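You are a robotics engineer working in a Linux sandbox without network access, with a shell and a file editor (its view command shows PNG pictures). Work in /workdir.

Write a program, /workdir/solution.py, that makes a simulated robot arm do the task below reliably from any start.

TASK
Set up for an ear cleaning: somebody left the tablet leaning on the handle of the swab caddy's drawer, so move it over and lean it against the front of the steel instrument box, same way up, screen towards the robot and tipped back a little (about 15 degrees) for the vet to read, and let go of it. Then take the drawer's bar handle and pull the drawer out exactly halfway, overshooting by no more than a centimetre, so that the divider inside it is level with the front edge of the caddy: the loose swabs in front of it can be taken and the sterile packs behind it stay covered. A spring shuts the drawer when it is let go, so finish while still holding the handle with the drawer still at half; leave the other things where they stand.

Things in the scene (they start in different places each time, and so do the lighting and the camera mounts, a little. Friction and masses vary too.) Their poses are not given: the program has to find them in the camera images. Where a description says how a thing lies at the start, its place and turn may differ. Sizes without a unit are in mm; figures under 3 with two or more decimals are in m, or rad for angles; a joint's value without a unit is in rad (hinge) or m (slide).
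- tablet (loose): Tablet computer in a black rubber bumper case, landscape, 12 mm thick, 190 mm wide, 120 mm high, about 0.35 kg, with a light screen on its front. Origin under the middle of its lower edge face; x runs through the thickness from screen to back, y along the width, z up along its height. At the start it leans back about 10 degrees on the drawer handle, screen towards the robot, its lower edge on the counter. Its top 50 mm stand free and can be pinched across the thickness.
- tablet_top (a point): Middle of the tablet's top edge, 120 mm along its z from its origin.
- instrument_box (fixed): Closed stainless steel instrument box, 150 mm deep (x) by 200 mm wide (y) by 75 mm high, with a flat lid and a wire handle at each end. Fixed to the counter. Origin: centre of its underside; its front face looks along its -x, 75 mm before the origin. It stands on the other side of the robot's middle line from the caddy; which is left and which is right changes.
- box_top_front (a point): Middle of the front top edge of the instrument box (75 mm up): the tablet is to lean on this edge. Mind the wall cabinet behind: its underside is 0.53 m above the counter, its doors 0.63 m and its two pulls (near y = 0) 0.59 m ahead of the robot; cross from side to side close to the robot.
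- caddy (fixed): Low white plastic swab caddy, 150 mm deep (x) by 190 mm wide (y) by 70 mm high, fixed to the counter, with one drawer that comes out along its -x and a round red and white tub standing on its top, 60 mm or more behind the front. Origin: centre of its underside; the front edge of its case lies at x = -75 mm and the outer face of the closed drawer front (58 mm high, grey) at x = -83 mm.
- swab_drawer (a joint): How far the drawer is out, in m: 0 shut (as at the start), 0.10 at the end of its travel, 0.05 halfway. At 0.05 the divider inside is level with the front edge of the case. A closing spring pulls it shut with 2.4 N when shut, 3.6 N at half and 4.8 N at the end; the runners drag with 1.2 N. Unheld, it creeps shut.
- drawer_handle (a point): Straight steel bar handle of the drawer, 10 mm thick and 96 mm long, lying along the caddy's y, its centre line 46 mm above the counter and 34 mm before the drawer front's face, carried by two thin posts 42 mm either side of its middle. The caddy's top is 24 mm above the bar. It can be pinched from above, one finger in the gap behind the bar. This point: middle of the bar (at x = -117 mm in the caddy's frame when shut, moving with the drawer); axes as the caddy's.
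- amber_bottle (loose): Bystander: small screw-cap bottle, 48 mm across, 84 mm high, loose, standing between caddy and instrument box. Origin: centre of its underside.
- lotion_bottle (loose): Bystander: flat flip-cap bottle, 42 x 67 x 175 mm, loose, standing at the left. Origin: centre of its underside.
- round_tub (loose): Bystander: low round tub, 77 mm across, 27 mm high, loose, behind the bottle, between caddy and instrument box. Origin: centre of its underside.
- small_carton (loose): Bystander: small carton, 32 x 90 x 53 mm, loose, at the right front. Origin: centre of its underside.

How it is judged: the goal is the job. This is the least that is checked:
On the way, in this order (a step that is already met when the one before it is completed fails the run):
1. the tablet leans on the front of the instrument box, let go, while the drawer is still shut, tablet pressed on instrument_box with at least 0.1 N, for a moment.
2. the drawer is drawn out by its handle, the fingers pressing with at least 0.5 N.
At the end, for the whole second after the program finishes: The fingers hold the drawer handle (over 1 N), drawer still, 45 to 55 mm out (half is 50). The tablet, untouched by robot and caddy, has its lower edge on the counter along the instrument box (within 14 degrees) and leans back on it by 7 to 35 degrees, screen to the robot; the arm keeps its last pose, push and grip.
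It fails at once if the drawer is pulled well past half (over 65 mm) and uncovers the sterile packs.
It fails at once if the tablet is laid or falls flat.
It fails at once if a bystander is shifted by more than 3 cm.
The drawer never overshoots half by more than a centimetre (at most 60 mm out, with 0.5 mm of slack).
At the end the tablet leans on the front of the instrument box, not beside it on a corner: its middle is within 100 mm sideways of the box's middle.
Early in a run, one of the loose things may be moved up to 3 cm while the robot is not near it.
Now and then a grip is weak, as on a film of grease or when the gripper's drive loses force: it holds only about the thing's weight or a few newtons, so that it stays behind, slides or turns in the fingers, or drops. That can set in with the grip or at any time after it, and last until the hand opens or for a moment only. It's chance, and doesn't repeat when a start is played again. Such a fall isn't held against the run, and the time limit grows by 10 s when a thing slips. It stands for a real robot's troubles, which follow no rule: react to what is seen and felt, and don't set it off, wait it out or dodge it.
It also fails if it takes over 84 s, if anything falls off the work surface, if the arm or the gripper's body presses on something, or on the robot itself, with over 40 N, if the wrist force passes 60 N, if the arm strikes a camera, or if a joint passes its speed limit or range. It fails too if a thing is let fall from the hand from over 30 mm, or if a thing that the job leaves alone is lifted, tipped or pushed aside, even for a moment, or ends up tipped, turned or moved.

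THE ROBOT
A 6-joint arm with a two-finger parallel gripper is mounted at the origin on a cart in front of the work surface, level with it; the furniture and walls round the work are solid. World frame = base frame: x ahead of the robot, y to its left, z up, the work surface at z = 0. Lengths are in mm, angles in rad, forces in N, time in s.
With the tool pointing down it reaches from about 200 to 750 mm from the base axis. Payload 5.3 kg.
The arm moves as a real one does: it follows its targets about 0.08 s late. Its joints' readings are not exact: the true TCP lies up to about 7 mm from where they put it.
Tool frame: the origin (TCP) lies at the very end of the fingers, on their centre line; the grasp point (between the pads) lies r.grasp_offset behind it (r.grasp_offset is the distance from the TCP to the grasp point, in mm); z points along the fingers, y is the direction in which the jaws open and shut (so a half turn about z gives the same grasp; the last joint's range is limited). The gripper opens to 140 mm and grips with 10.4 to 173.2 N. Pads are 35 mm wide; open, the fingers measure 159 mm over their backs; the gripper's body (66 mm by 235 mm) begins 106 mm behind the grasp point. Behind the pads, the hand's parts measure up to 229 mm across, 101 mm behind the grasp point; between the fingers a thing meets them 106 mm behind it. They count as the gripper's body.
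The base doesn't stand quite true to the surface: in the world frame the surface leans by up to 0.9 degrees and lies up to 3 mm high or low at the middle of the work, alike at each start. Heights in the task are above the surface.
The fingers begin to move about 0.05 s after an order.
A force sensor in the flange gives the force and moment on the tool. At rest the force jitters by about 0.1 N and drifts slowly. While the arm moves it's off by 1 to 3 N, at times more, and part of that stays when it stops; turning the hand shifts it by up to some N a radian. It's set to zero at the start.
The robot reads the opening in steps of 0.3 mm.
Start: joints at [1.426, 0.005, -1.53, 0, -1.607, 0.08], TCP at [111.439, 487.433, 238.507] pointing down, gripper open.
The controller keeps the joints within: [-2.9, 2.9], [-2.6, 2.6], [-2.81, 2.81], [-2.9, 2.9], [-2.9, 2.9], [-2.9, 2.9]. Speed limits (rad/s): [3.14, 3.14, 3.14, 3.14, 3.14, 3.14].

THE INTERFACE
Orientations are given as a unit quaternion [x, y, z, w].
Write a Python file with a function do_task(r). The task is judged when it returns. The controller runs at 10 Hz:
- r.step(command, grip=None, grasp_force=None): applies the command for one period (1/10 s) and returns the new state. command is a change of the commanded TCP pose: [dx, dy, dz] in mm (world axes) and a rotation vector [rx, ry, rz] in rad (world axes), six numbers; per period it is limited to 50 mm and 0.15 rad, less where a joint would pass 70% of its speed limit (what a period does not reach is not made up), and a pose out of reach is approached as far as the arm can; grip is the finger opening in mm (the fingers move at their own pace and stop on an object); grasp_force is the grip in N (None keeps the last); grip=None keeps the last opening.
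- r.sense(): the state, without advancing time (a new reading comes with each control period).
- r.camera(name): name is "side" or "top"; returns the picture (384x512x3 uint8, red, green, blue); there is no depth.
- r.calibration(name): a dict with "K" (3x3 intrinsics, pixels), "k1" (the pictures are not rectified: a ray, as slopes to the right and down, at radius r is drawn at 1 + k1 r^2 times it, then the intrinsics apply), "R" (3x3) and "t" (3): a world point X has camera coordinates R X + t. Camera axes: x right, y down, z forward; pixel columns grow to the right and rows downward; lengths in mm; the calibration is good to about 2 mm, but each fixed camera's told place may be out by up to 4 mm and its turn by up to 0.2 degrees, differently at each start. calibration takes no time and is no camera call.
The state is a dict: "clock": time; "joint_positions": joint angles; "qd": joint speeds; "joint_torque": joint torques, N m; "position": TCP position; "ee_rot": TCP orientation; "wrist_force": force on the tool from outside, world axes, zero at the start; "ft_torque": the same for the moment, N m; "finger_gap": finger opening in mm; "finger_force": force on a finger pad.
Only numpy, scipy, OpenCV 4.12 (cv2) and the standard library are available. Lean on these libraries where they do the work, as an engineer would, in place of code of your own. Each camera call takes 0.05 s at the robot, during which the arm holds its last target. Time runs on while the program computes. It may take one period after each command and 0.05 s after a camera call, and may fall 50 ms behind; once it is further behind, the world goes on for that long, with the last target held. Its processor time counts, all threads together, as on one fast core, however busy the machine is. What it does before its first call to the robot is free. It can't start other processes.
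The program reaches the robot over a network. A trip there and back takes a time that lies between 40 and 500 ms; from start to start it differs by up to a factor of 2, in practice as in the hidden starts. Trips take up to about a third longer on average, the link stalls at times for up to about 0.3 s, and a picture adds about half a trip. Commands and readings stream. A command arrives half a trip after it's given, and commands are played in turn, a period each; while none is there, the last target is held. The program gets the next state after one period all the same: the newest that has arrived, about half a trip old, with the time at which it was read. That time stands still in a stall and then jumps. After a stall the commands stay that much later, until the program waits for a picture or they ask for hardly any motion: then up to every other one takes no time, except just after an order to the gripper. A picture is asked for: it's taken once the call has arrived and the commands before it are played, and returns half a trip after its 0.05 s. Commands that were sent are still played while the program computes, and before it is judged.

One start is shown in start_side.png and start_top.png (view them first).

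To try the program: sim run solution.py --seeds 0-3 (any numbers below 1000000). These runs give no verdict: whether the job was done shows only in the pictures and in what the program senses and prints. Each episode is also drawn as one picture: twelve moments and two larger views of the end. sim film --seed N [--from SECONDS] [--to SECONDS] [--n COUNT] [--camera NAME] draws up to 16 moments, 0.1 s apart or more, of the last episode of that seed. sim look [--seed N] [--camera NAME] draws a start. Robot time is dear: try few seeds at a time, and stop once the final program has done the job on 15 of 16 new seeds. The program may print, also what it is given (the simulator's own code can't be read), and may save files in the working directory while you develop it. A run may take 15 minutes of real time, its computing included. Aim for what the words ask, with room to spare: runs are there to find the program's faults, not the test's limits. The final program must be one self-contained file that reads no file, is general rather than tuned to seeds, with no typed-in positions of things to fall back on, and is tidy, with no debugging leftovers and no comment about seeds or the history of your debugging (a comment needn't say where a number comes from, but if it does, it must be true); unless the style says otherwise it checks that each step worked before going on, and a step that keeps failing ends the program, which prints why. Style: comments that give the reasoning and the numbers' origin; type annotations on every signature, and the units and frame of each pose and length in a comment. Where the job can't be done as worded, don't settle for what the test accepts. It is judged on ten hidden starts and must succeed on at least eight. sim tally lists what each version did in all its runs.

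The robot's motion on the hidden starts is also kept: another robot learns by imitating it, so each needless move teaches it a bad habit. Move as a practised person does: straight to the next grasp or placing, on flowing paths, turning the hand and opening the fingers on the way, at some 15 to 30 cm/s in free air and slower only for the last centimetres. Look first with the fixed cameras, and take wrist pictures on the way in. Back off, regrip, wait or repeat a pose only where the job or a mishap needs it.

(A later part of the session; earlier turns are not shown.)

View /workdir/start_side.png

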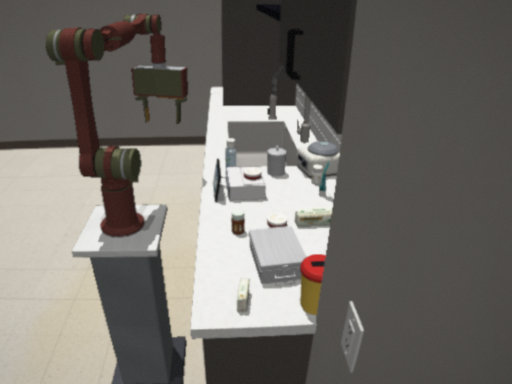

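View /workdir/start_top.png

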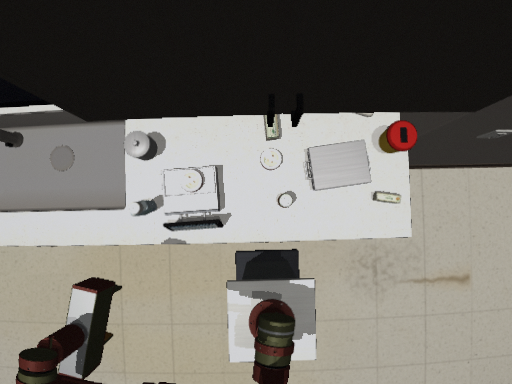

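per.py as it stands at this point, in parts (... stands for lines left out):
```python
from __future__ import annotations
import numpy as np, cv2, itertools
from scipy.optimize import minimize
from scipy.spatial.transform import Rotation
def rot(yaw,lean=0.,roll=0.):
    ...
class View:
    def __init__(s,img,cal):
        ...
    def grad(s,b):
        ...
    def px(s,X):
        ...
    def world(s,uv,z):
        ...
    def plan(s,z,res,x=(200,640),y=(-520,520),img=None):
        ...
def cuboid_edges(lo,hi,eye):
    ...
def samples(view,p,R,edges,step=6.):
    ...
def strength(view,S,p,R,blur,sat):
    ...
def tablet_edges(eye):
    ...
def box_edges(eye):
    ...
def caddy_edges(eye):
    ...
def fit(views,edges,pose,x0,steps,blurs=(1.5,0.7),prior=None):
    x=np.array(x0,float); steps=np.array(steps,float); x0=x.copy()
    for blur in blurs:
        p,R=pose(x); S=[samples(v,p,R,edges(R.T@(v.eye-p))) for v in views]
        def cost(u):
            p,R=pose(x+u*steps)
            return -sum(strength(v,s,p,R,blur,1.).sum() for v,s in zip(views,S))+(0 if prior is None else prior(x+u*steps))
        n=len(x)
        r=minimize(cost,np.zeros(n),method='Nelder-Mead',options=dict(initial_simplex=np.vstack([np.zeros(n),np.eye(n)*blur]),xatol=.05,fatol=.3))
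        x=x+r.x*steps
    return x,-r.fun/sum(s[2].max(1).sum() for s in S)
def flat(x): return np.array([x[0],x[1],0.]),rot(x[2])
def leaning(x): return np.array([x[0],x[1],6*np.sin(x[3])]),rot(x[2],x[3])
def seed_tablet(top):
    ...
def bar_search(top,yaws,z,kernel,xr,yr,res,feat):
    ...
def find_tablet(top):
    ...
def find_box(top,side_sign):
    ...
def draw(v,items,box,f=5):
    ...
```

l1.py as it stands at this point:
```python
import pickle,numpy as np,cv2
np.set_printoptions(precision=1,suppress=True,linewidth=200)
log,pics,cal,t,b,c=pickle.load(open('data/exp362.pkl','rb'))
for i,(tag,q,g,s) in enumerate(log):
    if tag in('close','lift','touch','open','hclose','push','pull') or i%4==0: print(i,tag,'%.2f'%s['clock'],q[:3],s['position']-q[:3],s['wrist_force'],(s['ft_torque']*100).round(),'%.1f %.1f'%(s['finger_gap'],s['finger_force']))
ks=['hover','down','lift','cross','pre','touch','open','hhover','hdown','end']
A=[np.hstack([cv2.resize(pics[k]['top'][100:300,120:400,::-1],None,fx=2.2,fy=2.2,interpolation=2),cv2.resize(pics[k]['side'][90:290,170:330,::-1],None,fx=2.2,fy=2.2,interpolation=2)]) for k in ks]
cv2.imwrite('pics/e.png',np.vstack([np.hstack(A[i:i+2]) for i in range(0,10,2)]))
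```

```bash
cd /workdir; cat > solution.py <<'E'
"""Lean the tablet on the instrument box, then hold the swab drawer half open.

The top camera finds the things, but camera and arm together may be about 10 mm
out. So whatever has to be closer than that (the tablet's distance from the box,
the counter's height, the shut position of the drawer) is felt with the wrist sensor.

Lengths are in mm, angles in rad, forces in N, moments in N m, times in s.
A Pose is [x, y, z, yaw, lean] in the world frame: a point, a turn about the
vertical and then a tilt about the turned y axis (positive: top away from the
robot). The point is a thing's origin or, for the hand, the TCP. The hand's axes
are those of a tablet pinched in it: x across the jaws, z up along the fingers.
"""
from __future__ import annotations

import itertools
from dataclasses import dataclass
from typing import Any, Callable, Optional, Sequence

import cv2
import numpy as np
from scipy.interpolate import BPoly
from scipy.optimize import least_squares, minimize
from scipy.spatial.transform import Rotation

Array = np.ndarray
Pose = np.ndarray
State = dict[str, Any]
# An edge of a model: its two ends and a point on its inner side (mm, thing's frame),
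# then the weights of a picture that is brighter, and darker, on that inner side.
Edge = tuple[Array, Array, Array, float, float]

# Sizes from the task (mm, each in its thing's own frame).
TABLET_THICK, TABLET_WIDE, TABLET_HIGH = 12.0, 190.0, 120.0
TABLET_WEIGHT = 3.4                    # N: 0.35 kg
BOX = np.array([75.0, 100.0, 75.0])    # half depth, half width, height
CADDY = np.array([75.0, 95.0, 70.0])   # half depth, half width, height
BAR_AHEAD, BAR_HIGH, BAR_THICK, BAR_LONG = 117.0, 46.0, 10.0, 96.0
BOTTLE_RADIUS, BOTTLE_HIGH = 24.0, 84.0
DOORS_X, PULLS_X = 630.0, 590.0        # wall cabinet, world frame
FINAL_LEAN = np.radians(15.0)
HALF_OUT = 50.0

# The arm (mm): lengths fitted to its joint and moment readings, the rest read off pictures.
WRIST_UP = 429.0                       # wrist axis behind the TCP
WRIST_ASIDE = 40.0                     # tool line to the right of the arm's plane
SENSOR_UP = 274.0                      # force sensor behind the TCP
DRUM_RADIUS = 43.0                     # the wrist's motor drum ...
DRUM_SPAN = (-12.0, 135.0)             # ... and its ends, to the left of the tool line
PULLS_HALF_SPAN = 65.0                 # the cabinet's pulls lie within this of y = 0

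# Choices (mm, N, mm/s).
PINCH_UP = 92.0       # TCP up the tablet: 28 mm in the pads, fingertips 15 mm over the box lid
CARRY_HIGH = 16.0     # less than the depth in the pads: a tablet that slides stays between them
STAND_OFF = 14.0      # feeling for the box starts this far from it: more than the error in its place
PICK_GAP = 64.0       # 26 mm of room either side of the tablet
LOOSE_GAP = 28.0      # the tablet is free, but cannot fall over
BAR_GAP = 29.5        # centres a 9.5 mm finger in the 29 mm behind the bar
TABLET_GRIP, BAR_TOUCH_GRIP, BAR_GRIP = 35.0, 10.4, 25.0
FREE_SPEED, CARRY_SPEED, NEAR_SPEED = 280.0, 170.0, 70.0
FEEL_SPEED = 12.0     # the arm gives about 4 N/mm and stops about 0.4 s late: some 20 N at most
ACCELERATION = 500.0  # mm/s^2
PERIOD = 0.1
TRIES = 4

UP = np.array([0.0, 0.0, 1.0, 0.0, 0.0])


class Failure(Exception):
    """A step cannot be done; the message says why."""


# ---------------------------------------------------------------- geometry

def axes(pose: Pose) -> Array:
    """The pose's x, y and z axes in the world frame, as columns; takes stacks of poses too."""
    cy, sy, cl, sl = np.cos(pose[..., 3]), np.sin(pose[..., 3]), np.cos(pose[..., 4]), np.sin(pose[..., 4])
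    entries = [cy * cl, -sy, cy * sl, sy * cl, cy, sy * sl, -sl, 0 * cl, cl]
    return np.stack(entries, -1).reshape(*pose.shape[:-1], 3, 3)


def moved(pose: Pose, x: float = 0.0, y: float = 0.0, z: float = 0.0) -> Pose:
    """The pose shifted along its own axes (mm)."""
    result = pose.copy()
    result[..., :3] += axes(pose) @ np.array([x, y, z])
    return result


def leaned(pose: Pose, lean: float) -> Pose:
    """The same point and yaw with another lean (rad)."""
    return np.r_[pose[:4], lean]


def ahead(pose: Pose) -> Array:
    """One mm level along the pose's yaw, as a change of pose."""
    return np.array([np.cos(pose[3]), np.sin(pose[3]), 0.0, 0.0, 0.0])


def curve(*controls: Pose) -> Array:
    """Poses along the Bezier curve with these control poses."""
    return BPoly(np.array(controls)[:, None], [0, 1])(np.linspace(0, 1, 40))


def headroom(hand: Pose) -> Array:
    """Level distance (mm) from the wrist drum, which is at the cabinet's height, to its doors and pulls."""
    wrist = moved(hand, z=WRIST_UP)
    x, y = wrist[..., :1], wrist[..., 1:2]
    turn = np.arctan2(y, x) + np.arcsin(WRIST_ASIDE / np.hypot(x, y))
    along = np.linspace(*DRUM_SPAN, 8)
    x = x + DRUM_RADIUS * np.cos(turn) - along * np.sin(turn)
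    y = y + DRUM_RADIUS * np.sin(turn) + along * np.cos(turn)
    return np.minimum(DOORS_X - x, np.maximum(PULLS_X - x, np.abs(y) - PULLS_HALF_SPAN)).min(-1)


def lean_with_room(hand: Pose, wanted: float) -> float:
    """The largest lean up to the wanted one (rad) that keeps the wrist 15 mm off the cabinet."""
    for lean in np.arange(wanted, np.radians(-12), np.radians(-1)):
        if headroom(leaned(hand, lean)) > 15:
            return float(lean)
    raise Failure("the wrist has no room in front of the wall cabinet")


# ---------------------------------------------------------------- seeing

class View:
    """One picture from the top camera, with its calibration."""

    def __init__(self, picture: Array, calibration: dict[str, Any]) -> None:
        self.K, self.k1, self.R, self.t = (calibration[key] for key in ("K", "k1", "R", "t"))
        self.eye = -self.R.T @ self.t  # mm, world frame
        self.grey = cv2.cvtColor(picture.astype(np.float32), cv2.COLOR_RGB2GRAY)
        self.gradients: dict[float, Array] = {}

    def pixels(self, points: Array) -> Array:
        """Column and row of world points (mm)."""
        seen = points @ self.R.T + self.t
        slopes = seen[..., :2] / seen[..., 2:]
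        slopes = slopes * (1 + self.k1 * (slopes ** 2).sum(-1, keepdims=True))
        return (slopes * np.diag(self.K)[:2] + self.K[:2, 2]).astype(np.float32)

    def gradient(self, points: Array, blur: float) -> Array:
        """Change of grey per pixel (right, down) at world points (mm), in the picture blurred by so many pixels."""
        if blur not in self.gradients:
            smooth = cv2.GaussianBlur(self.grey, (0, 0), blur)
            self.gradients[blur] = np.dstack([cv2.Scharr(smooth, -1, 1, 0), cv2.Scharr(smooth, -1, 0, 1)]) / 32
        return cv2.remap(self.gradients[blur], self.pixels(points)[None], None, cv2.INTER_CUBIC)[0]

    def search(self, height: float, yaws: Sequence[float], rate: Callable[[Array], Array],
               allowed: Callable[[Array, Array], Array]) -> tuple[Pose, float]:
        """The best rated place and yaw on the level plane at this height (mm), and its rating.

        `rate` scores each cell of a map of the plane whose rows and columns run along
        the thing's x and y; `allowed` says which world x and y (mm) may hold the thing.
        """
        x, y = np.meshgrid(np.arange(160, 800, CELL), np.arange(-560, 560, CELL), indexing="ij")
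        plan = cv2.remap(self.grey, self.pixels(np.dstack([x, y, np.full_like(x, height)])), None, cv2.INTER_LINEAR)
        mask = allowed(x, y).astype(np.float32)
        rows, columns = np.nonzero(mask)
        centre = ((columns.min() + columns.max()) / 2, (rows.min() + rows.max()) / 2)
        size = int(np.hypot(np.ptp(rows), np.ptp(columns)) + TABLET_WIDE / CELL)
        best, best_rating = np.zeros(5), -np.inf
        for yaw in yaws:
            turn = cv2.getRotationMatrix2D(centre, -np.degrees(yaw), 1.0)
            turn[:, 2] += size / 2 - np.array(centre)
            rating = rate(cv2.warpAffine(plan, turn, (size, size), borderMode=cv2.BORDER_REPLICATE))
            _, top, _, cell = cv2.minMaxLoc(rating, (cv2.warpAffine(mask, turn, (size, size)) > 0.5).astype(np.uint8))
            if top > best_rating:
                column, row = cv2.invertAffineTransform(turn) @ [*cell, 1]
                best, best_rating = np.array([x[0, 0] + CELL * row, y[0, 0] + CELL * column, 0, yaw, 0]), top
        return best, best_rating


CELL = 3.0  # mm per cell of a search map: about one pixel


def band(plan: Array, deep: float, wide: float, dx: float = 0.0, dy: float = 0.0) -> Array:
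    """For each cell, the map's mean over a rectangle (mm) centred dx and dy (mm) away from it."""
    mean = cv2.blur(plan, (int(wide / CELL) | 1, int(deep / CELL) | 1))
    return np.roll(mean, (-round(dx / CELL), -round(dy / CELL)), (0, 1))


def block_edges(size: Array, eye: Array) -> list[tuple[Array, Array, bool]]:
    """A block's edges seen from the eye: their ends, and whether they are on its outline (mm, block's frame)."""
    bounds = np.array([[-size[0], -size[1], 0.0], size])
    found = []
    for run in range(3):
        across = [axis for axis in range(3) if axis != run]
        for sides in itertools.product((0, 1), repeat=2):
            start = bounds[0].copy()
            start[across] = bounds[sides, across]
            end = start.copy()
            end[run] = size[run]
            faces_seen = np.sum((eye - start)[across] * (2 * np.array(sides) - 1) > 0)
            if faces_seen:
                found.append((start, end, faces_seen == 1))
    return found


def tablet_model(eye: Array) -> list[Edge]:
    """The black case is darker than anything round it, so its outline is enough."""
    size = np.array([TABLET_THICK / 2, TABLET_WIDE / 2, TABLET_HIGH])
    return [(a, b, size * [0, 0, 0.5], -0.3, 1.0) for a, b, outline in block_edges(size, eye) if outline]


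def box_model(eye: Array) -> list[Edge]:
    """The lid is brighter than its rim and the sides, but may be darker than the counter."""
    return [(a, b, BOX * [0, 0, 1], 1.0, 0.6 * outline) for a, b, outline in block_edges(BOX, eye) if a[2] > 0]


def caddy_model(eye: Array) -> list[Edge]:
    """The white top shows against the grey drawer front and its own shaded sides, hardly against the counter."""
    return [(a, b, CADDY * [0, 0, 1], *((0.3, 0.3) if outline and max(a[0], b[0]) > 0 else (1.0, 0.0)))
            for a, b, outline in block_edges(CADDY, eye) if a[2] > 0]


def edge_score(view: View, model: Callable[[Array], list[Edge]], near: Pose, blur: float) -> Callable[[Pose], float]:
    """A function that says how well the model's edges lie on edges of the picture, for poses near this one."""
    frame = axes(near)
    points, normals, weights = [], [], []
    for start, end, inner, *weight in model(frame.T @ (view.eye - near[:3])):
        a, b, c = view.pixels(np.array([start, end, inner]) @ frame.T + near[:3])
        count = int(np.linalg.norm(b - a) / 1.5)
        if count:
            normal = np.array([b[1] - a[1], a[0] - b[0]]) / np.linalg.norm(b - a)
            points += list(np.linspace(start, end, count + 2)[1:-1])
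            normals += [normal * np.sign(normal @ (c - a))] * count
            weights += [weight] * count
    points, normals, weights = np.array(points), np.array(normals), np.array(weights)

    def score(pose: Pose) -> float:
        rise = (view.gradient(points @ axes(pose).T + pose[:3], blur) * normals).sum(1)
        # The root keeps one strong edge (a shadow, the arm) from outweighing several faint ones.
        return float(np.mean((np.sqrt(np.abs(rise) + 1) - 1) * np.where(rise > 0, weights[:, 0], weights[:, 1])))

    return score


SHARP = 0.7  # pixels of blur in the last round of a fit


def fit(view: View, model: Callable[[Array], list[Edge]], pose: Pose, leans: bool = False) -> tuple[Pose, float]:
    """Refine the pose of a thing on the counter, from blurred to sharp; returns it with its score."""
    moves = np.diag([3.0, 3.0, 0.0, 0.03, 0.03])[[0, 1, 3, 4] if leans else [0, 1, 3]]  # each about a pixel
    count = len(moves)
    for blur in (2.2, 1.3, SHARP) if leans else (1.3, SHARP):
        score = edge_score(view, model, pose, blur)
        best = minimize(lambda u: -score(pose + u @ moves), np.zeros(count), method="Nelder-Mead",
                        options={"initial_simplex": blur * np.eye(count + 1, count, -1), "xatol": 0.1, "fatol": 0.01})
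        pose = pose + best.x @ moves
    return pose, -best.fun


TABLET_SCORE = 3.5  # a tablet in full view scores 5 to 7


def find_tablet(view: View) -> Pose:
    """The standing tablet: from above, a dark bar of its width with a lighter strip along either side."""
    def rate(plan: Array) -> Array:
        dark = np.clip(1.6 - 2.5 * plan / counter, 0, 1)
        return band(dark, 20, TABLET_WIDE) - np.maximum(band(dark, 16, 170, dx=36), band(dark, 16, 170, dx=-36))

    counter = float(np.percentile(view.grey, 90))  # the counter is the brightest large area
    middle, rating = view.search(TABLET_HIGH / 2, np.radians(np.arange(-48, 49, 6)), rate,
                                 lambda x, y: (x > 280) & (x < DOORS_X - 50) & (np.abs(y) < 400))
    # The search finds its middle, which a lean of 10 degrees puts 10 mm behind its origin.
    pose, score = fit(view, tablet_model, leaned(moved(middle, x=-10), np.radians(10)), leans=True)
    if rating < 0.4 or score < TABLET_SCORE:
        raise Failure("no standing tablet is to be seen; if it has fallen flat, the fingers cannot get under it")
    return pose


def find_box(view: View, caddy: Pose) -> Pose:
    """The box: four edges of the lid's size, on the other side of the middle line from the caddy."""
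    def rate(plan: Array) -> Array:
        smooth = cv2.GaussianBlur(plan, (0, 0), 0.8)
        slant = (np.abs(cv2.Scharr(smooth, -1, 0, 1)) - np.abs(cv2.Scharr(smooth, -1, 1, 0))) / 32
        across, along = np.clip(slant, 0, 4), np.clip(-slant, 0, 4)  # capped: faint edges count in full
        sides = [band(across, 9, 2 * BOX[1], dx=sign * BOX[0]) for sign in (-1, 1)]
        sides += [band(along, 2 * BOX[0], 9, dy=sign * BOX[1]) for sign in (-1, 1)]
        return np.sqrt(np.abs(sides)).mean(0)

    side = -np.sign(caddy[1])
    guess, rating = view.search(BOX[2], np.radians(np.arange(-36, 37, 3)), rate,
                                lambda x, y: (x > 400) & (x < 700) & (side * y > 30) & (side * y < 380))
    pose, score = fit(view, box_model, guess)
    if rating < 1.2 or score < 1.2:
        raise Failure("the instrument box is not to be seen")
    return pose


def find_caddy(view: View, tablet: Pose) -> Pose:
    """The caddy stands square behind the tablet that leans on its handle, somewhat to either side."""
    behind = BAR_AHEAD + (BAR_THICK + TABLET_THICK) / 2 + BAR_HIGH * np.tan(tablet[4])
    guesses = [moved(leaned(tablet, 0.0), x=behind, y=aside) for aside in np.arange(-45, 46, 3.0)]
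    pose, score = fit(view, caddy_model, max(guesses, key=edge_score(view, caddy_model, guesses[15], 1.3)))
    if score < 1.2 or abs((pose - guesses[0]) @ ahead(pose)) > 12:
        raise Failure("the caddy is not to be seen behind the tablet")
    return pose


def find_bottle(view: View, allowed: Callable[[Array, Array], Array]) -> tuple[Pose, float]:
    """The amber bottle and its rating: from above, its pale cap in a darker ring."""
    def rate(plan: Array) -> Array:
        smooth = cv2.GaussianBlur(plan, (0, 0), 0.7)
        dx, dy = cv2.Scharr(smooth, -1, 0, 1) / 32, cv2.Scharr(smooth, -1, 1, 0) / 32
        total = np.zeros_like(plan)
        angles = np.linspace(0, 2 * np.pi, 24, endpoint=False)
        for c, s in zip(np.cos(angles), np.sin(angles)):
            fall = np.clip(-(dx * c + dy * s) - np.abs(dy * c - dx * s), 0, 6)
            shift = np.array([[1, 0, -s * ring], [0, 1, -c * ring]])
            total += cv2.warpAffine(fall, shift, plan.shape[::-1])
        return total / len(angles)

    ring = (BOTTLE_RADIUS - 2) / CELL
    return view.search(BOTTLE_HIGH, [0.0], rate, allowed)


@dataclass
class Scene:
    """Where the things stand (world frame, as the top camera has it)."""
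    tablet: Pose
    caddy: Pose
    box: Pose
    bottle: Pose

    @property
    def bar(self) -> Pose:
        """Middle of the shut drawer's handle."""
        return moved(self.caddy, x=-BAR_AHEAD, z=BAR_HIGH)

    @property
    def box_front(self) -> Pose:
        """Middle of the lower edge of the box's front face."""
        return moved(self.box, x=-BOX[0])


def survey(view: View) -> Scene:
    """Find everything in the first picture."""
    tablet = find_tablet(view)
    caddy = find_caddy(view, tablet)
    box = find_box(view, caddy)
    low, high = sorted((caddy[1], box[1]))
    bottle, rating = find_bottle(view, lambda x, y: (x > 320) & (x < 650) & (y > low + 80) & (y < high - 80))
    if rating < BOTTLE_RATING:
        raise Failure("the amber bottle, which the tablet has to pass, is not to be seen")
    return Scene(tablet, caddy, box, bottle)


BOTTLE_RATING = 2.0


def update(scene: Scene, view: View) -> None:
    """Follow a tablet or bottle that has been moved (by up to 30 mm); the arm may hide part of either."""
    bottle, rating = find_bottle(view, lambda x, y: np.hypot(x - scene.bottle[0], y - scene.bottle[1]) < 45)
    if rating > BOTTLE_RATING:
        scene.bottle = bottle
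    shifts = np.arange(-32, 33, 4.0)
    guesses = [scene.tablet + [dx, dy, 0, 0, 0] for dx in shifts for dy in shifts if np.hypot(dx, dy) < 34]
    guess = max(guesses, key=edge_score(view, tablet_model, scene.tablet, 1.3))
    if np.linalg.norm(guess - scene.tablet) > 7:
        pose, score = fit(view, tablet_model, guess, leans=True)
        if score > 1.15 * edge_score(view, tablet_model, scene.tablet, SHARP)(scene.tablet):
            scene.tablet = pose


# ---------------------------------------------------------------- moving

class Arm:
    """Streams smooth paths to the robot and keeps the readings that come back."""

    def __init__(self, robot: Any) -> None:
        self.robot = robot
        self.readings: list[State] = [robot.sense()]
        self.rotation = Rotation.from_quat(self.state["ee_rot"]).as_matrix()  # commanded tool axes
        self.tool = np.array([[0.0, 1, 0], [1, 0, 0], [0, 0, -1]])            # tool axes in the hand's
        self.pose = np.r_[self.state["position"], np.arctan2(self.rotation[1, 1], self.rotation[0, 1]), 0.0]
        self.rest = self.state  # a reading with the hand empty and still
        self.fresh = True       # whether the last period brought a new reading

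    @property
    def state(self) -> State:
        """The newest reading."""
        return self.readings[-1]

    @property
    def sensed(self) -> Pose:
        """The hand's pose with the TCP where the newest reading has it."""
        return np.r_[self.state["position"], self.pose[3:]]

    def choose_jaws(self, hands: Sequence[Pose]) -> None:
        """Swap the two fingers' roles if one of these poses would bring the last joint near its -2.9 rad."""
        if min(np.arctan2(hand[1], hand[0]) - hand[3] - np.pi / 2 for hand in hands) < -2.8:
            self.tool = np.diag([-1.0, -1, 1]) @ self.tool
            self.pose[3] += np.pi

    def look(self) -> View:
        """Take a picture; the arm stands meanwhile, which also gives the force sensor a new zero."""
        view = View(self.robot.camera("top"), self.robot.calibration("top"))
        self.readings.append(self.robot.sense())
        self.rest = self.state
        return view

    def step(self, pose: Optional[Pose] = None, gap: Optional[float] = None, grip: Optional[float] = None) -> None:
        """Command one period: a hand pose, a finger gap (mm) and a grip (N); None keeps the last."""
        pose = self.pose if pose is None else pose
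        rotation = axes(pose) @ self.tool
        turn = Rotation.from_matrix(rotation @ self.rotation.T).as_rotvec()
        state = self.robot.step(np.r_[pose[:3] - self.pose[:3], turn], gap, grip)
        self.pose, self.rotation = pose, rotation
        self.fresh = state["clock"] > self.state["clock"]
        if self.fresh:
            self.readings.append(state)

    def wait(self, done: Callable[[], bool], seconds: float) -> bool:
        """Hold still until `done`, for so long at most; says whether it came true."""
        for _ in range(round(seconds / PERIOD)):
            if done():
                return True
            self.step()
        return done()

    def settle(self) -> None:
        """Wait until the readings show the arm at rest at its target."""
        self.wait(lambda: np.linalg.norm(self.sensed - self.pose) < 2.5 and np.abs(self.state["qd"]).max() < 0.02, 1.2)

    def move(self, *legs: tuple[Array, float], until: Optional[Callable[[], bool]] = None,
             gap: Optional[Callable[[Pose], float]] = None) -> bool:
        """Flow through the legs, each a pose or a stack of poses with its speed (mm/s).

        `gap` gives the finger gap (mm) for each pose on the way. Returns True if `until` stopped the move.
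        """
        corners = np.vstack([self.pose] + [poses for poses, _ in legs])
        limits = np.concatenate([np.full(len(np.atleast_2d(poses)), speed) for poses, speed in legs])
        change = np.diff(corners, axis=0)
        # A radian counts as 250 mm, which keeps turns below the 0.15 rad a period allows.
        lengths = np.maximum(np.linalg.norm(change[:, :3], axis=1), 250 * np.linalg.norm(change[:, 3:], axis=1))
        marks = np.r_[0, np.cumsum(lengths + 1e-6)]
        s = np.linspace(0, marks[-1], int(marks[-1]) + 3)
        limit = limits[np.clip(np.searchsorted(marks, s) - 1, 0, len(limits) - 1)]
        limit[[0, -1]] = np.minimum(limit[[0, -1]], 25.0)
        # The fastest speeds under these limits that the acceleration allows, forwards and backwards.
        gain = 2 * ACCELERATION * s
        speed = np.sqrt(np.minimum(np.minimum.accumulate(limit ** 2 - gain) + gain,
                                   np.minimum.accumulate((limit ** 2 + gain)[::-1])[::-1] - gain))
        times = np.r_[0, np.cumsum(2 * np.diff(s) / (speed[1:] + speed[:-1]))]
        ticks = np.interp(PERIOD * np.arange(-1, np.ceil(times[-1] / PERIOD) + 3), times, s)
        poses = np.column_stack([np.interp(ticks, marks, column) for column in corners.T])
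        for pose in (poses[:-2] + 2 * poses[1:-1] + poses[2:])[1:] / 4:  # the mean rounds the corners
            feeling = until is not None and np.linalg.norm(pose - self.pose) < 2 * FEEL_SPEED * PERIOD
            self.step(pose, gap(pose) if gap else None)
            if feeling:  # while the link stalls a touch would go unnoticed
                self.wait(lambda: self.fresh, 0.5)
            if until and until():
                return True
        return False

    def force(self, last: int = 1) -> Array:
        """Force on the hand (N, world frame) since the last zero, averaged over the last readings."""
        return np.mean([state["wrist_force"] for state in self.readings[-last:]], 0) - self.rest["wrist_force"]

    def push(self, state: State) -> float:
        """Level force at the fingertips along the hand's yaw (N), taken from the moment, which is the steadier."""
        return float(-(state["ft_torque"] - self.rest["ft_torque"]) @ axes(self.pose)[:, 1] / (SENSOR_UP / 1000))

    def rise(self, signal: Callable[[State], float]) -> float:
        """How far a signal has just risen over its level of some tenths of a second ago; this ignores drift."""
        return signal(self.state) - float(np.median([signal(state) for state in self.readings[-6:-1]]))

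    def blocked(self) -> bool:
        """Whether the hand has met something: motion alone shows up to about 5 N."""
        return bool(np.linalg.norm(self.force()) > 10)


# ---------------------------------------------------------------- the tablet

def outline(pose: Pose, half_depth: float, half_width: float) -> Array:
    """Points (mm, world x and y) along the front and sides of a rectangle round the pose."""
    corners = np.array([[1, -1], [-1, -1], [-1, 1], [1, 1]]) * [half_depth, half_width]
    points = np.vstack([np.linspace(a, b, 5) for a, b in zip(corners, corners[1:])])
    return points @ axes(pose)[:2, :2].T + pose[:2]


def plan_carry(scene: Scene, start: Pose, end: Pose) -> Array:
    """A short, smooth, low way for the tablet (poses of its origin), upright in the middle, in front of the bottle."""
    # Points to keep off, their radius and the room wanted (mm); the bottle's is more than it may yet be moved.
    obstacles = [(scene.bottle[None, :2], BOTTLE_RADIUS, 40.0),
                 (np.vstack([outline(scene.bar, BAR_THICK / 2, BAR_LONG / 2), outline(scene.caddy, CADDY[0] + 8, CADDY[1])]),
                  0.0, 25.0),
                 (outline(scene.box, BOX[0], BOX[1]), 0.0, 30.0)]
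    straight = np.linspace(start, end, 6)
    straight[1:-1, 4] = 0.0
    scale = np.array([1.0, 1.0, 1 / 95])  # x, y and yaw, each in mm at the tablet's ends

    def path(shifts: Array) -> Array:
        controls = straight.copy()
        controls[1:-1, [0, 1, 3]] += shifts.reshape(4, 3) * scale
        return curve(*controls)

    def rooms(poses: Array) -> list[Array]:
        middle = moved(poses, z=40.0)  # half way up the part that is as low as the obstacles
        frames = axes(middle * [1, 1, 1, 1, 0])[:, :2, :2]
        found = []
        for points, radius, _ in obstacles:
            local = np.abs((points - middle[:, None, :2]) @ frames)
            across = local[..., 0] - TABLET_THICK / 2 - 40 * np.abs(np.sin(poses[:, 4:]))
            along = local[..., 1] - TABLET_WIDE / 2
            outside = np.hypot(np.maximum(across, 0), np.maximum(along, 0))
            found.append((outside + np.minimum(np.maximum(across, along), 0)).min(1) - radius)
        return found

    def faults(shifts: Array) -> Array:
        poses = path(shifts)
        steps = np.diff(poses[:, [0, 1, 3]] / scale, axis=0)
        gone = np.r_[0, np.cumsum(np.linalg.norm(steps[:, :2], axis=1))]
        # Near its two ends the way can only gain room bit by bit.
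        lack = [np.minimum(wanted, np.minimum(room[0] + 0.4 * gone, room[-1] + 0.4 * (gone[-1] - gone))) - room
                for room, (_, _, wanted) in zip(rooms(poses), obstacles)]
        lack.append(15 - headroom(moved(poses, z=PINCH_UP)))
        # The other bystanders stand further out to the sides: the tablet's ends don't swing out there.
        tips = np.r_[[moved(poses, y=sign * TABLET_WIDE / 2)[:, 1] for sign in (-1, 1)]]
        lack += [tips[0, [0, -1]].min() - tips[0], tips[1] - tips[1, [0, -1]].max()]
        return np.r_[3 * np.maximum(lack, 0).ravel(), steps.ravel(), 6 * np.diff(steps, axis=0).ravel()]

    first = np.zeros((4, 3))
    if (start[1] - scene.bottle[1]) * (end[1] - scene.bottle[1]) < 0:
        first[:, 0] = np.minimum(0, scene.bottle[0] - 100 - straight[1:-1, 0])
    poses = path(least_squares(faults, first.ravel(), x_scale=30.0, ftol=0.01, max_nfev=15).x)
    if rooms(poses)[0].min() < 3:
        raise Failure("the amber bottle leaves no way for the tablet")
    return poses


def pick_pose(tablet: Pose) -> Pose:
    """The hand's pose for the pinch. It leans a little less than the tablet, so closing draws that off its support."""
    lean = lean_with_room(moved(tablet, z=TABLET_HIGH + 25), float(np.clip(tablet[4] - 0.03, 0, 0.3)))
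    hand = moved(leaned(tablet, lean), z=PINCH_UP)
    # The open fingers must straddle the top edge all the same.
    off = (moved(tablet, z=TABLET_HIGH) - hand)[:3] @ axes(hand)[:, 0]
    return moved(hand, x=max(0.0, off - 10))


def fly_over(arm: Arm, target: Pose, start: Pose) -> Array:
    """A curve for the hand from a free start to above its target, arriving downwards and clear of the cabinet."""
    high = max(start[2], target[2]) + 10
    first, second = start + (target - start) / 3, target.copy()
    first[2], second[2] = high, max(target[2] + 40, TABLET_HIGH + 30)
    first[4] = min(start[4], 0.0)
    for back in np.arange(0, 200, 10.0):
        poses = curve(start, first - [back, 0, 0, 0, 0], second - [back / 4, 0, 0, 0, 0], target)
        if headroom(poses).min() > 12:
            break
    return poses


def reach_tablet(arm: Arm, scene: Scene) -> None:
    """Bring the open fingers down round the tablet's top edge, with a last look from just above it."""
    above = TABLET_HIGH - PINCH_UP + 22
    arm.move((fly_over(arm, moved(pick_pose(scene.tablet), z=above), arm.pose), FREE_SPEED), gap=lambda _: PICK_GAP)
    for _ in range(TRIES):
        update(scene, arm.look())
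        hand = pick_pose(scene.tablet)
        if not arm.move((moved(hand, z=above), NEAR_SPEED), (hand, 100.0), until=arm.blocked):
            return
        arm.move((moved(hand, z=above), NEAR_SPEED))
    raise Failure("the fingers keep meeting something on the way down to the tablet")


def holds_tablet(arm: Arm) -> bool:
    """Whether the pads press on something as thick as the tablet."""
    return abs(arm.state["finger_gap"] - TABLET_THICK) < 3 and arm.state["finger_force"] > TABLET_GRIP / 2


def carry_to_box(arm: Arm, scene: Scene, weigh: bool) -> Optional[Pose]:
    """Pinch the tablet, carry it over and feel for the box with it.

    Returns the middle of the box's lower front edge as the arm found it, or None if the tablet
    slipped. With `weigh`, how far off its middle it is held is first found from its moment.
    """
    arm.step(gap=0.0, grip=TABLET_GRIP)
    front, low = scene.box_front, arm.pose[2]
    lifted = arm.pose + CARRY_HIGH * UP - 3 * ahead(arm.pose)
    # A little less than the final lean, so that the tablet comes down clear of the box's edge.
    lean = lean_with_room(moved(front, x=8, z=TABLET_HIGH), FINAL_LEAN - np.radians(2))
    # From the tablet's origin to the part that touches first: its back at the lid's height, or else its foot.
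    reach = TABLET_THICK / 2 + (BOX[2] - CARRY_HIGH) * np.tan(max(lean, 0.0))
    end = leaned(moved(front, x=-reach - STAND_OFF, z=CARRY_HIGH), lean)
    poses = plan_carry(scene, moved(lifted, z=-PINCH_UP), end)  # while the fingers close
    if not arm.wait(lambda: holds_tablet(arm), 1.2):
        return None
    aside = 0.0  # mm from the fingers to the tablet's middle, along the hand's y
    if weigh:
        arm.move((lifted, 40.0))
        arm.settle()
        moment = np.mean([state["ft_torque"] for state in arm.readings[-2:]], 0) - arm.rest["ft_torque"]
        aside = float(np.clip(-1000 * moment @ ahead(lifted)[:3] / TABLET_WEIGHT, -90, 90))
        poses = plan_carry(scene, moved(lifted, y=aside, z=-PINCH_UP), end)
    hands = moved(poses, y=-aside, z=PINCH_UP)
    onward = ahead(front)
    aloft = 0  # readings since the hand was seen to rise

    def touched() -> bool:
        near = np.linalg.norm(arm.pose[3:] - end[3:]) < 1e-3 and (arm.sensed - hands[-1]) @ onward > -2
        return near and (arm.rise(lambda state: -arm.push(state)) > 2.5 or arm.blocked())

    def slipped() -> bool:
        nonlocal aloft
        aloft += arm.fresh and arm.sensed[2] > low + 5
        # On the counter again, the tablet no longer weighs on the hand.
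        return not holds_tablet(arm) or (aloft >= 2 and (arm.force(2)[2] > -0.4 * TABLET_WEIGHT or arm.blocked()))

    stopped = arm.move((lifted, 35.0), (hands[:-2], CARRY_SPEED), (hands[-2:], NEAR_SPEED),
                       (hands[-1] + (2 * STAND_OFF + 8) * onward, FEEL_SPEED), until=lambda: touched() or slipped())
    if not stopped:
        raise Failure("the tablet did not meet the instrument box where the camera saw it")
    if not touched():
        return None
    return front + ((moved(arm.sensed, z=-PINCH_UP) - front) @ onward + reach) * onward


def set_down(arm: Arm, hand: Pose) -> None:
    """Go to this pose and on down until the counter takes the tablet, then loosen the fingers round it."""
    def landed() -> bool:
        return arm.rise(lambda state: state["wrist_force"][2]) > 3 or arm.force()[2] > 5

    arm.move((hand, 40.0))
    # The counter may be some 10 mm lower here than where the tablet was taken.
    arm.move((hand - (CARRY_HIGH + 12) * UP, FEEL_SPEED), until=landed)
    # The arm's own height as the target takes the load off before the pads let go.
    arm.step(np.r_[arm.pose[:2], arm.sensed[2], arm.pose[3:]])
    arm.step(gap=LOOSE_GAP)
    arm.step()


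def take_fresh_grip(arm: Arm) -> bool:
    """After a slip: let the tablet stand between the loosened fingers and slide them down it again.

    Returns False if it is no longer between them.
    """
    arm.settle()
    if arm.state["finger_gap"] < TABLET_THICK - 4:
        return False
    depth = (arm.pose[2] - PINCH_UP * np.cos(arm.pose[4])) / np.cos(arm.pose[4])
    hand = moved(arm.pose, z=-depth)
    if arm.force(2)[2] < -0.4 * TABLET_WEIGHT:  # it hangs in the fingers again: don't let it fall
        arm.move((hand, FEEL_SPEED), until=lambda: arm.force()[2] > 3)
    arm.step(gap=LOOSE_GAP)
    arm.step()
    arm.move((hand, 40.0))
    arm.settle()
    arm.rest = arm.state
    return True


def lean_on_box(arm: Arm, front: Pose) -> Pose:
    """Stand the tablet before the box's front edge and tip it on to it; returns the hand's pose once above it."""
    foot = TABLET_THICK / 2 + BOX[2] * np.tan(FINAL_LEAN)  # tablet's origin to the box at the final lean
    origin = moved(arm.pose, z=-PINCH_UP)
    origin += ((front - origin) @ ahead(front) - foot) * ahead(front)
    set_down(arm, moved(origin, z=PINCH_UP) - 2 * UP)
    origin[2] = 0.0
    resting = leaned(origin, FINAL_LEAN)
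    # The loose fingers go to where it will rest: the front one tips it past its balance, the back one eases it down.
    tipped = np.r_[moved(resting, z=PINCH_UP)[:2], arm.pose[2] + 2, arm.pose[3:]]
    arm.move((tipped, 50.0))
    return np.r_[moved(resting, z=TABLET_HIGH)[:2], TABLET_HIGH + 20, arm.pose[3], min(arm.pose[4], arm.pose[4] / 2)]


def leans_well(scene: Scene) -> bool:
    """Whether the tablet is seen to rest on the box's front as asked, well inside what would still do."""
    offset = axes(scene.box).T @ (moved(scene.tablet, x=TABLET_THICK / 2, z=BOX[2]) - scene.box_front)[:3]
    skew, lean = np.degrees(scene.tablet[3] - scene.box[3]), np.degrees(scene.tablet[4])
    print(f"tablet: leans {lean:.1f} deg, turned {skew:.1f} deg, "
          f"{-offset[0]:.1f} mm off the box's edge, {offset[1]:.0f} mm off its middle")
    return abs(offset[0]) < 10 and abs(offset[1]) < 60 and abs(skew) < 8 and 9.5 < lean < 24


def over_bar(scene: Scene) -> Pose:
    """The hand's pose over the handle, with the fingertips 15 mm above the caddy's top."""
    return scene.bar + (CADDY[2] + 15 - BAR_HIGH) * UP


def move_tablet(arm: Arm, scene: Scene) -> None:
    """Lean the tablet on the box; ends with the hand over the drawer's handle."""
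    home = arm.pose
    between_fingers = False
    for _ in range(TRIES + 1):
        if not between_fingers:
            reach_tablet(arm, scene)
        front = carry_to_box(arm, scene, weigh=between_fingers)
        if front is None:
            print("the tablet slipped in the fingers")
            between_fingers = take_fresh_grip(arm)
            if not between_fingers:  # get the arm out of the picture and look for it
                clear = leaned(arm.pose + 70 * UP, min(arm.pose[4], 0.0))
                arm.move((clear, NEAR_SPEED), (fly_over(arm, home, clear), FREE_SPEED), gap=lambda _: LOOSE_GAP)
                scene.tablet = find_tablet(arm.look())
            continue
        between_fingers = False
        clear = lean_on_box(arm, front)
        # Wide while the fingers leave the tablet, then as for the handle.
        arm.move((clear, 100.0), (fly_over(arm, over_bar(scene), clear), FREE_SPEED),
                 gap=lambda hand: 46.0 if np.linalg.norm(hand[:2] - clear[:2]) < 120 else BAR_GAP)
        view = arm.look()
        expected = leaned(moved(scene.box_front, x=-26), FINAL_LEAN)
        scene.tablet, score = fit(view, tablet_model, expected, leans=True)
        if score < TABLET_SCORE or not leans_well(scene):
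            scene.tablet = find_tablet(view)
            if not leans_well(scene):
                arm.move((arm.pose + 50 * UP, FREE_SPEED))
                continue
        print("felt-seen", (front - scene.box_front) @ ahead(front),
              (front - moved(scene.tablet, x=6, z=77.6)) @ ahead(front))
        return
    raise Failure("the tablet could not be leant on the box")


# ---------------------------------------------------------------- the drawer

def reach_bar(arm: Arm, scene: Scene) -> None:
    """Lower the fingers either side of the bar, their tips 13 mm below its centre line."""
    for shift in (0.0, -6.0, 6.0, -12.0, 12.0):  # mm towards the caddy, should a finger land on something
        above = moved(over_bar(scene), x=shift)
        if not arm.move((above, NEAR_SPEED), (moved(scene.bar, x=shift, z=-13), 45.0),
                        until=lambda: arm.force()[2] > 6, gap=lambda _: BAR_GAP):
            return
        print("a finger landed on the drawer")
        arm.move((np.r_[arm.pose[:2], above[2:]], NEAR_SPEED))
    raise Failure("no finger gets into the gap behind the handle")


def holds_bar(arm: Arm) -> bool:
    """Whether both pads press firmly on the bar."""
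    return abs(arm.state["finger_gap"] - BAR_THICK) < 1.5 and arm.state["finger_force"] > BAR_GRIP / 3


def pinch_bar(arm: Arm) -> Optional[Pose]:
    """Close on the bar; returns the hand's pose centred on it with the drawer shut, or None if it is not there.

    Closing off centre, one pad meets the bar first, and the gap at that moment says how far off
    the hand is. The back pad draws the drawer out against its spring (3.6 N); the front pad
    presses it against its stop, which is why the grip is at its lightest.
    """
    first = len(arm.readings)
    for gap in np.arange(BAR_GAP - 3, BAR_THICK - 4, -3):
        arm.step(gap=gap, grip=BAR_TOUCH_GRIP)
        arm.wait(lambda: arm.fresh, 0.5)
        if arm.push(arm.state) < -5:
            break
    arm.wait(lambda: arm.state["finger_gap"] < BAR_THICK + 1 or arm.push(arm.state) < -5, 1.0)
    if arm.push(arm.state) < -3:
        return moved(arm.sensed, x=-(arm.state["finger_gap"] - BAR_THICK) / 2)
    for before, state in zip(arm.readings[first - 1:], arm.readings[first:]):
        if arm.push(state) > 1.5:
            gap = (before["finger_gap"] + state["finger_gap"]) / 2
            return moved(np.r_[before["position"], arm.pose[3:]], x=max(0.0, gap - BAR_THICK) / 2)
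    return arm.sensed if arm.wait(lambda: arm.state["finger_force"] > 1, 0.5) else None


def pull_to_half(arm: Arm, shut: Pose) -> bool:
    """Draw the drawer out and hold it still at half; returns False if the bar got away."""
    inward = ahead(shut)
    # Only the way along the runners is corrected: across them the arm stays where it is at ease.
    target = arm.pose + ((shut - arm.pose) @ inward - HALF_OUT) * inward
    arm.step(arm.pose + min(0.0, (shut - arm.pose) @ inward) * inward, gap=0.0)
    arm.move((arm.pose - 4 * inward, 40.0))
    arm.step(arm.pose - 4 * inward, grip=BAR_GRIP)
    arm.move((target + 10 * inward, NEAR_SPEED), (target, 30.0))
    for _ in range(2 * TRIES):
        arm.settle()
        if not arm.wait(lambda: not holds_bar(arm), 0.4):
            short = HALF_OUT - (shut - arm.sensed) @ inward
            if abs(short) < 1.5:
                print(f"drawer: held {HALF_OUT - short:.1f} mm out, pulling back with {arm.push(arm.state):.1f} N")
                return True
            arm.move((arm.pose - float(np.clip(short, -3, 3)) * inward, FEEL_SPEED))
        elif arm.state["finger_gap"] < BAR_THICK - 3:
            return False
        else:  # the back finger still hooks the bar, so the grip can be renewed on the spot
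            print("the grip on the handle is weak")
            arm.step(gap=max(arm.state["finger_gap"], BAR_THICK) + 12)
            arm.wait(lambda: False, 0.3)
            arm.step(gap=0.0)
            arm.wait(lambda: False, 0.4)
            arm.wait(lambda: holds_bar(arm), 1.0)
    raise Failure("the drawer cannot be held still at half")


def open_drawer(arm: Arm, scene: Scene) -> None:
    """Pull the drawer half out and keep hold of it."""
    for _ in range(TRIES):
        reach_bar(arm, scene)
        shut = pinch_bar(arm)
        print("bar felt-seen", None if shut is None else (shut - scene.bar) @ ahead(shut))
        if shut is not None and pull_to_half(arm, shut):
            return
        print("the handle is not in the fingers")
        arm.move((np.r_[arm.pose[:2], over_bar(scene)[2:]], NEAR_SPEED), gap=lambda _: BAR_GAP)
        arm.wait(lambda: False, 2.0)  # the spring shuts the drawer
    raise Failure("the handle keeps getting away")


def do_task(r: Any) -> None:
    """Move the tablet from the drawer's handle to the instrument box, then hold the drawer half open."""
    arm = Arm(r)
    try:
        scene = survey(arm.look())
        arm.choose_jaws([scene.tablet, scene.box_front, moved(scene.bar, x=-HALF_OUT)])
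        move_tablet(arm, scene)
        open_drawer(arm, scene)
    except Failure as failure:
        print(f"stopped: {failure}")
E
cat > t2.py <<'E'
import solution as S, pickle,time,numpy as np,cv2,glob,sys
from solution import *
cv2.setNumThreads(1)
np.set_printoptions(precision=1,suppress=True,linewidth=200)
D=lambda x:np.r_[x[:2],np.degrees(x[3:])]
rec=[]
_s=View.search
def ss(self,*a): r=_s(self,*a); rec.append(r[1]); return r
View.search=ss
_f=S.fit
def ff(*a,**k): r=_f(*a,**k); rec.append(r[1]); return r
S.fit=ff
ims=[]
for f in sorted(glob.glob('data/s*.pkl'),key=lambda f:int(f[6:-4])):
    d=pickle.load(open(f,'rb')); v=View(d['top'],d['top_cal']); rec.clear(); t0=time.time()
    try: sc=survey(v)
    except Failure as e: print(f,e,rec); continue
    t1=time.time(); r=np.array(rec)
    hand=pick_pose(sc.tablet); front=sc.box_front
    lean = lean_with_room(moved(front, x=8, z=TABLET_HIGH), FINAL_LEAN - np.radians(2))
    end=leaned(moved(front,x=-6-59*np.tan(max(lean,0))-14,z=16),lean)
    P=plan_carry(sc,moved(hand+16*UP-3*ahead(hand),z=-92),end); t2=time.time(); update(sc,v); t3=time.time()
    print(f[5:-4],D(sc.tablet),D(sc.caddy)[:3],D(sc.box)[:3],sc.bottle[:2],r,'lean %.0f %.0f head %.0f'%(np.degrees(hand[4]),np.degrees(lean),headroom(moved(P,z=92)).min()),'t %.2f %.2f %.2f'%(t1-t0,t2-t1,t3-t2))
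    im=cv2.resize(d['top'][100:260,120:420,::-1],None,fx=2,fy=2,interpolation=2)
    px=lambda p:tuple(((v.pixels(p[:3])-[120,100]+.5)*2).astype(int).tolist())
    for p in P[::3]: cv2.line(im,px(moved(p,y=95)),px(moved(p,y=-95)),(255,0,0),1)
    cv2.circle(im,px(sc.bottle+84*UP),14,(0,0,255),1)
    for o,sz in((sc.box,BOX),(sc.caddy,CADDY)): cv2.polylines(im,[np.array([px(moved(o,a*sz[0],b*sz[1],sz[2])) for a,b in((1,1),(1,-1),(-1,-1),(-1,1))])],1,(0,160,0))
    ims.append(im)
while len(ims)%3: ims.append(ims[0]*0)
ims=ims[-18:]
cv2.imwrite('pics/e.png',np.vstack([np.hstack(ims[i:i+3]) for i in range(0,len(ims),3)]))
E
python3 t2.py
```

View /workdir/pics/e.png

```text
s0 [362.4 300.7 -24.4   9.4] [482.8 236.3 -24.4] [516.2 -98.7   8.1] [437.5  68.5] [0.8 5.5 3.2 1.8 2.3 4.7] lean 8 9 head 37 t 0.35 0.23 0.06
s1 [ 416.5 -264.3   34.7    9.8] [ 523.7 -180.4   35. ] [487.3 212.2  -3.1] [448.   35.5] [0.8 5.8 3.1 1.8 2.6 4.8] lean 8 13 head 49 t 0.35 0.18 0.07
s2 [418.  233.6 -18.5   9.6] [549.6 194.7 -18.4] [ 560.7 -174.1  -15.3] [515.5  13. ] [0.9 5.9 3.4 1.9 2.4 3.8] lean 8 0 head 49 t 0.38 0.18 0.08
s3 [ 417.6 -272.8    3.5   11. ] [ 554.8 -272.5    4.3] [555.8 266.8 -11.8] [481. -14.] [0.8 6.2 3.1 1.9 2.7 4.2] lean 9 11 head 37 t 0.38 0.07 0.07
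s4 [454.  220.5 -11.8   9.7] [583.9 176.4 -11.6] [ 580.9 -175.6  -11.4] [490.  -8.] [0.8 7.  2.9 1.9 3.2 3.6] lean 8 -2 head 47 t 0.32 0.11 0.06
s5 [ 387.2 -199.5    8.8    9.6] [ 525.2 -195.6    9. ] [549.2 251.7 -15.5] [482.5  28. ] [0.9 6.2 3.  1.9 2.9 4.4] lean 8 12 head 36 t 0.31 0.10 0.07
s6 [374.7 304.1   1.4   9.8] [511.4 295.7   2. ] [ 479.  -188.    -5.7] [431.5 119.5] [0.8 5.8 2.4 1.8 2.6 3. ] lean 8 11 head 37 t 0.24 0.03 0.06
s7 [ 397.1 -190.7  -35.3    9.3] [ 506.5 -270.7  -35.3] [513.1 221.3  11.2] [481.  10.] [0.7 6.5 2.8 1.9 2.7 4.2] lean 8 13 head 55 t 0.34 0.08 0.07
s8 [364.6 321.7  -3.1  10. ] [500.6 301.8  -3.5] [ 615.3 -261.8   -4.5] [493. -32.] [0.9 6.2 2.9 1.8 3.5 3.9] lean 8 -4 head 42 t 0.42 0.11 0.07
s9 [ 423.2 -276.    19.5    9.8] [ 559.4 -249.2   19.8] [563.5 174.5  14.2] [533.5  -3.5] [0.8 6.2 3.  1.8 3.3 3.4] lean 8 9 head 32 t 0.30 0.11 0.04
s10 [441.3 250.3 -15.1  11.1] [570.2 203.  -15. ] [ 559.5 -233.1   11.8] [502. -44.] [0.7 5.8 2.8 1.9 2.8 4.6] lean 9 4 head 36 t 0.22 0.06 0.04
s11 [364.4 316.6 -17.4   9.2] [498.7 291.2 -17.3] [ 510.2 -286.3  -13. ] [499. -20.] [0.8 5.4 3.2 1.8 2.9 4.1] lean 8 10 head 37 t 0.23 0.07 0.03
```

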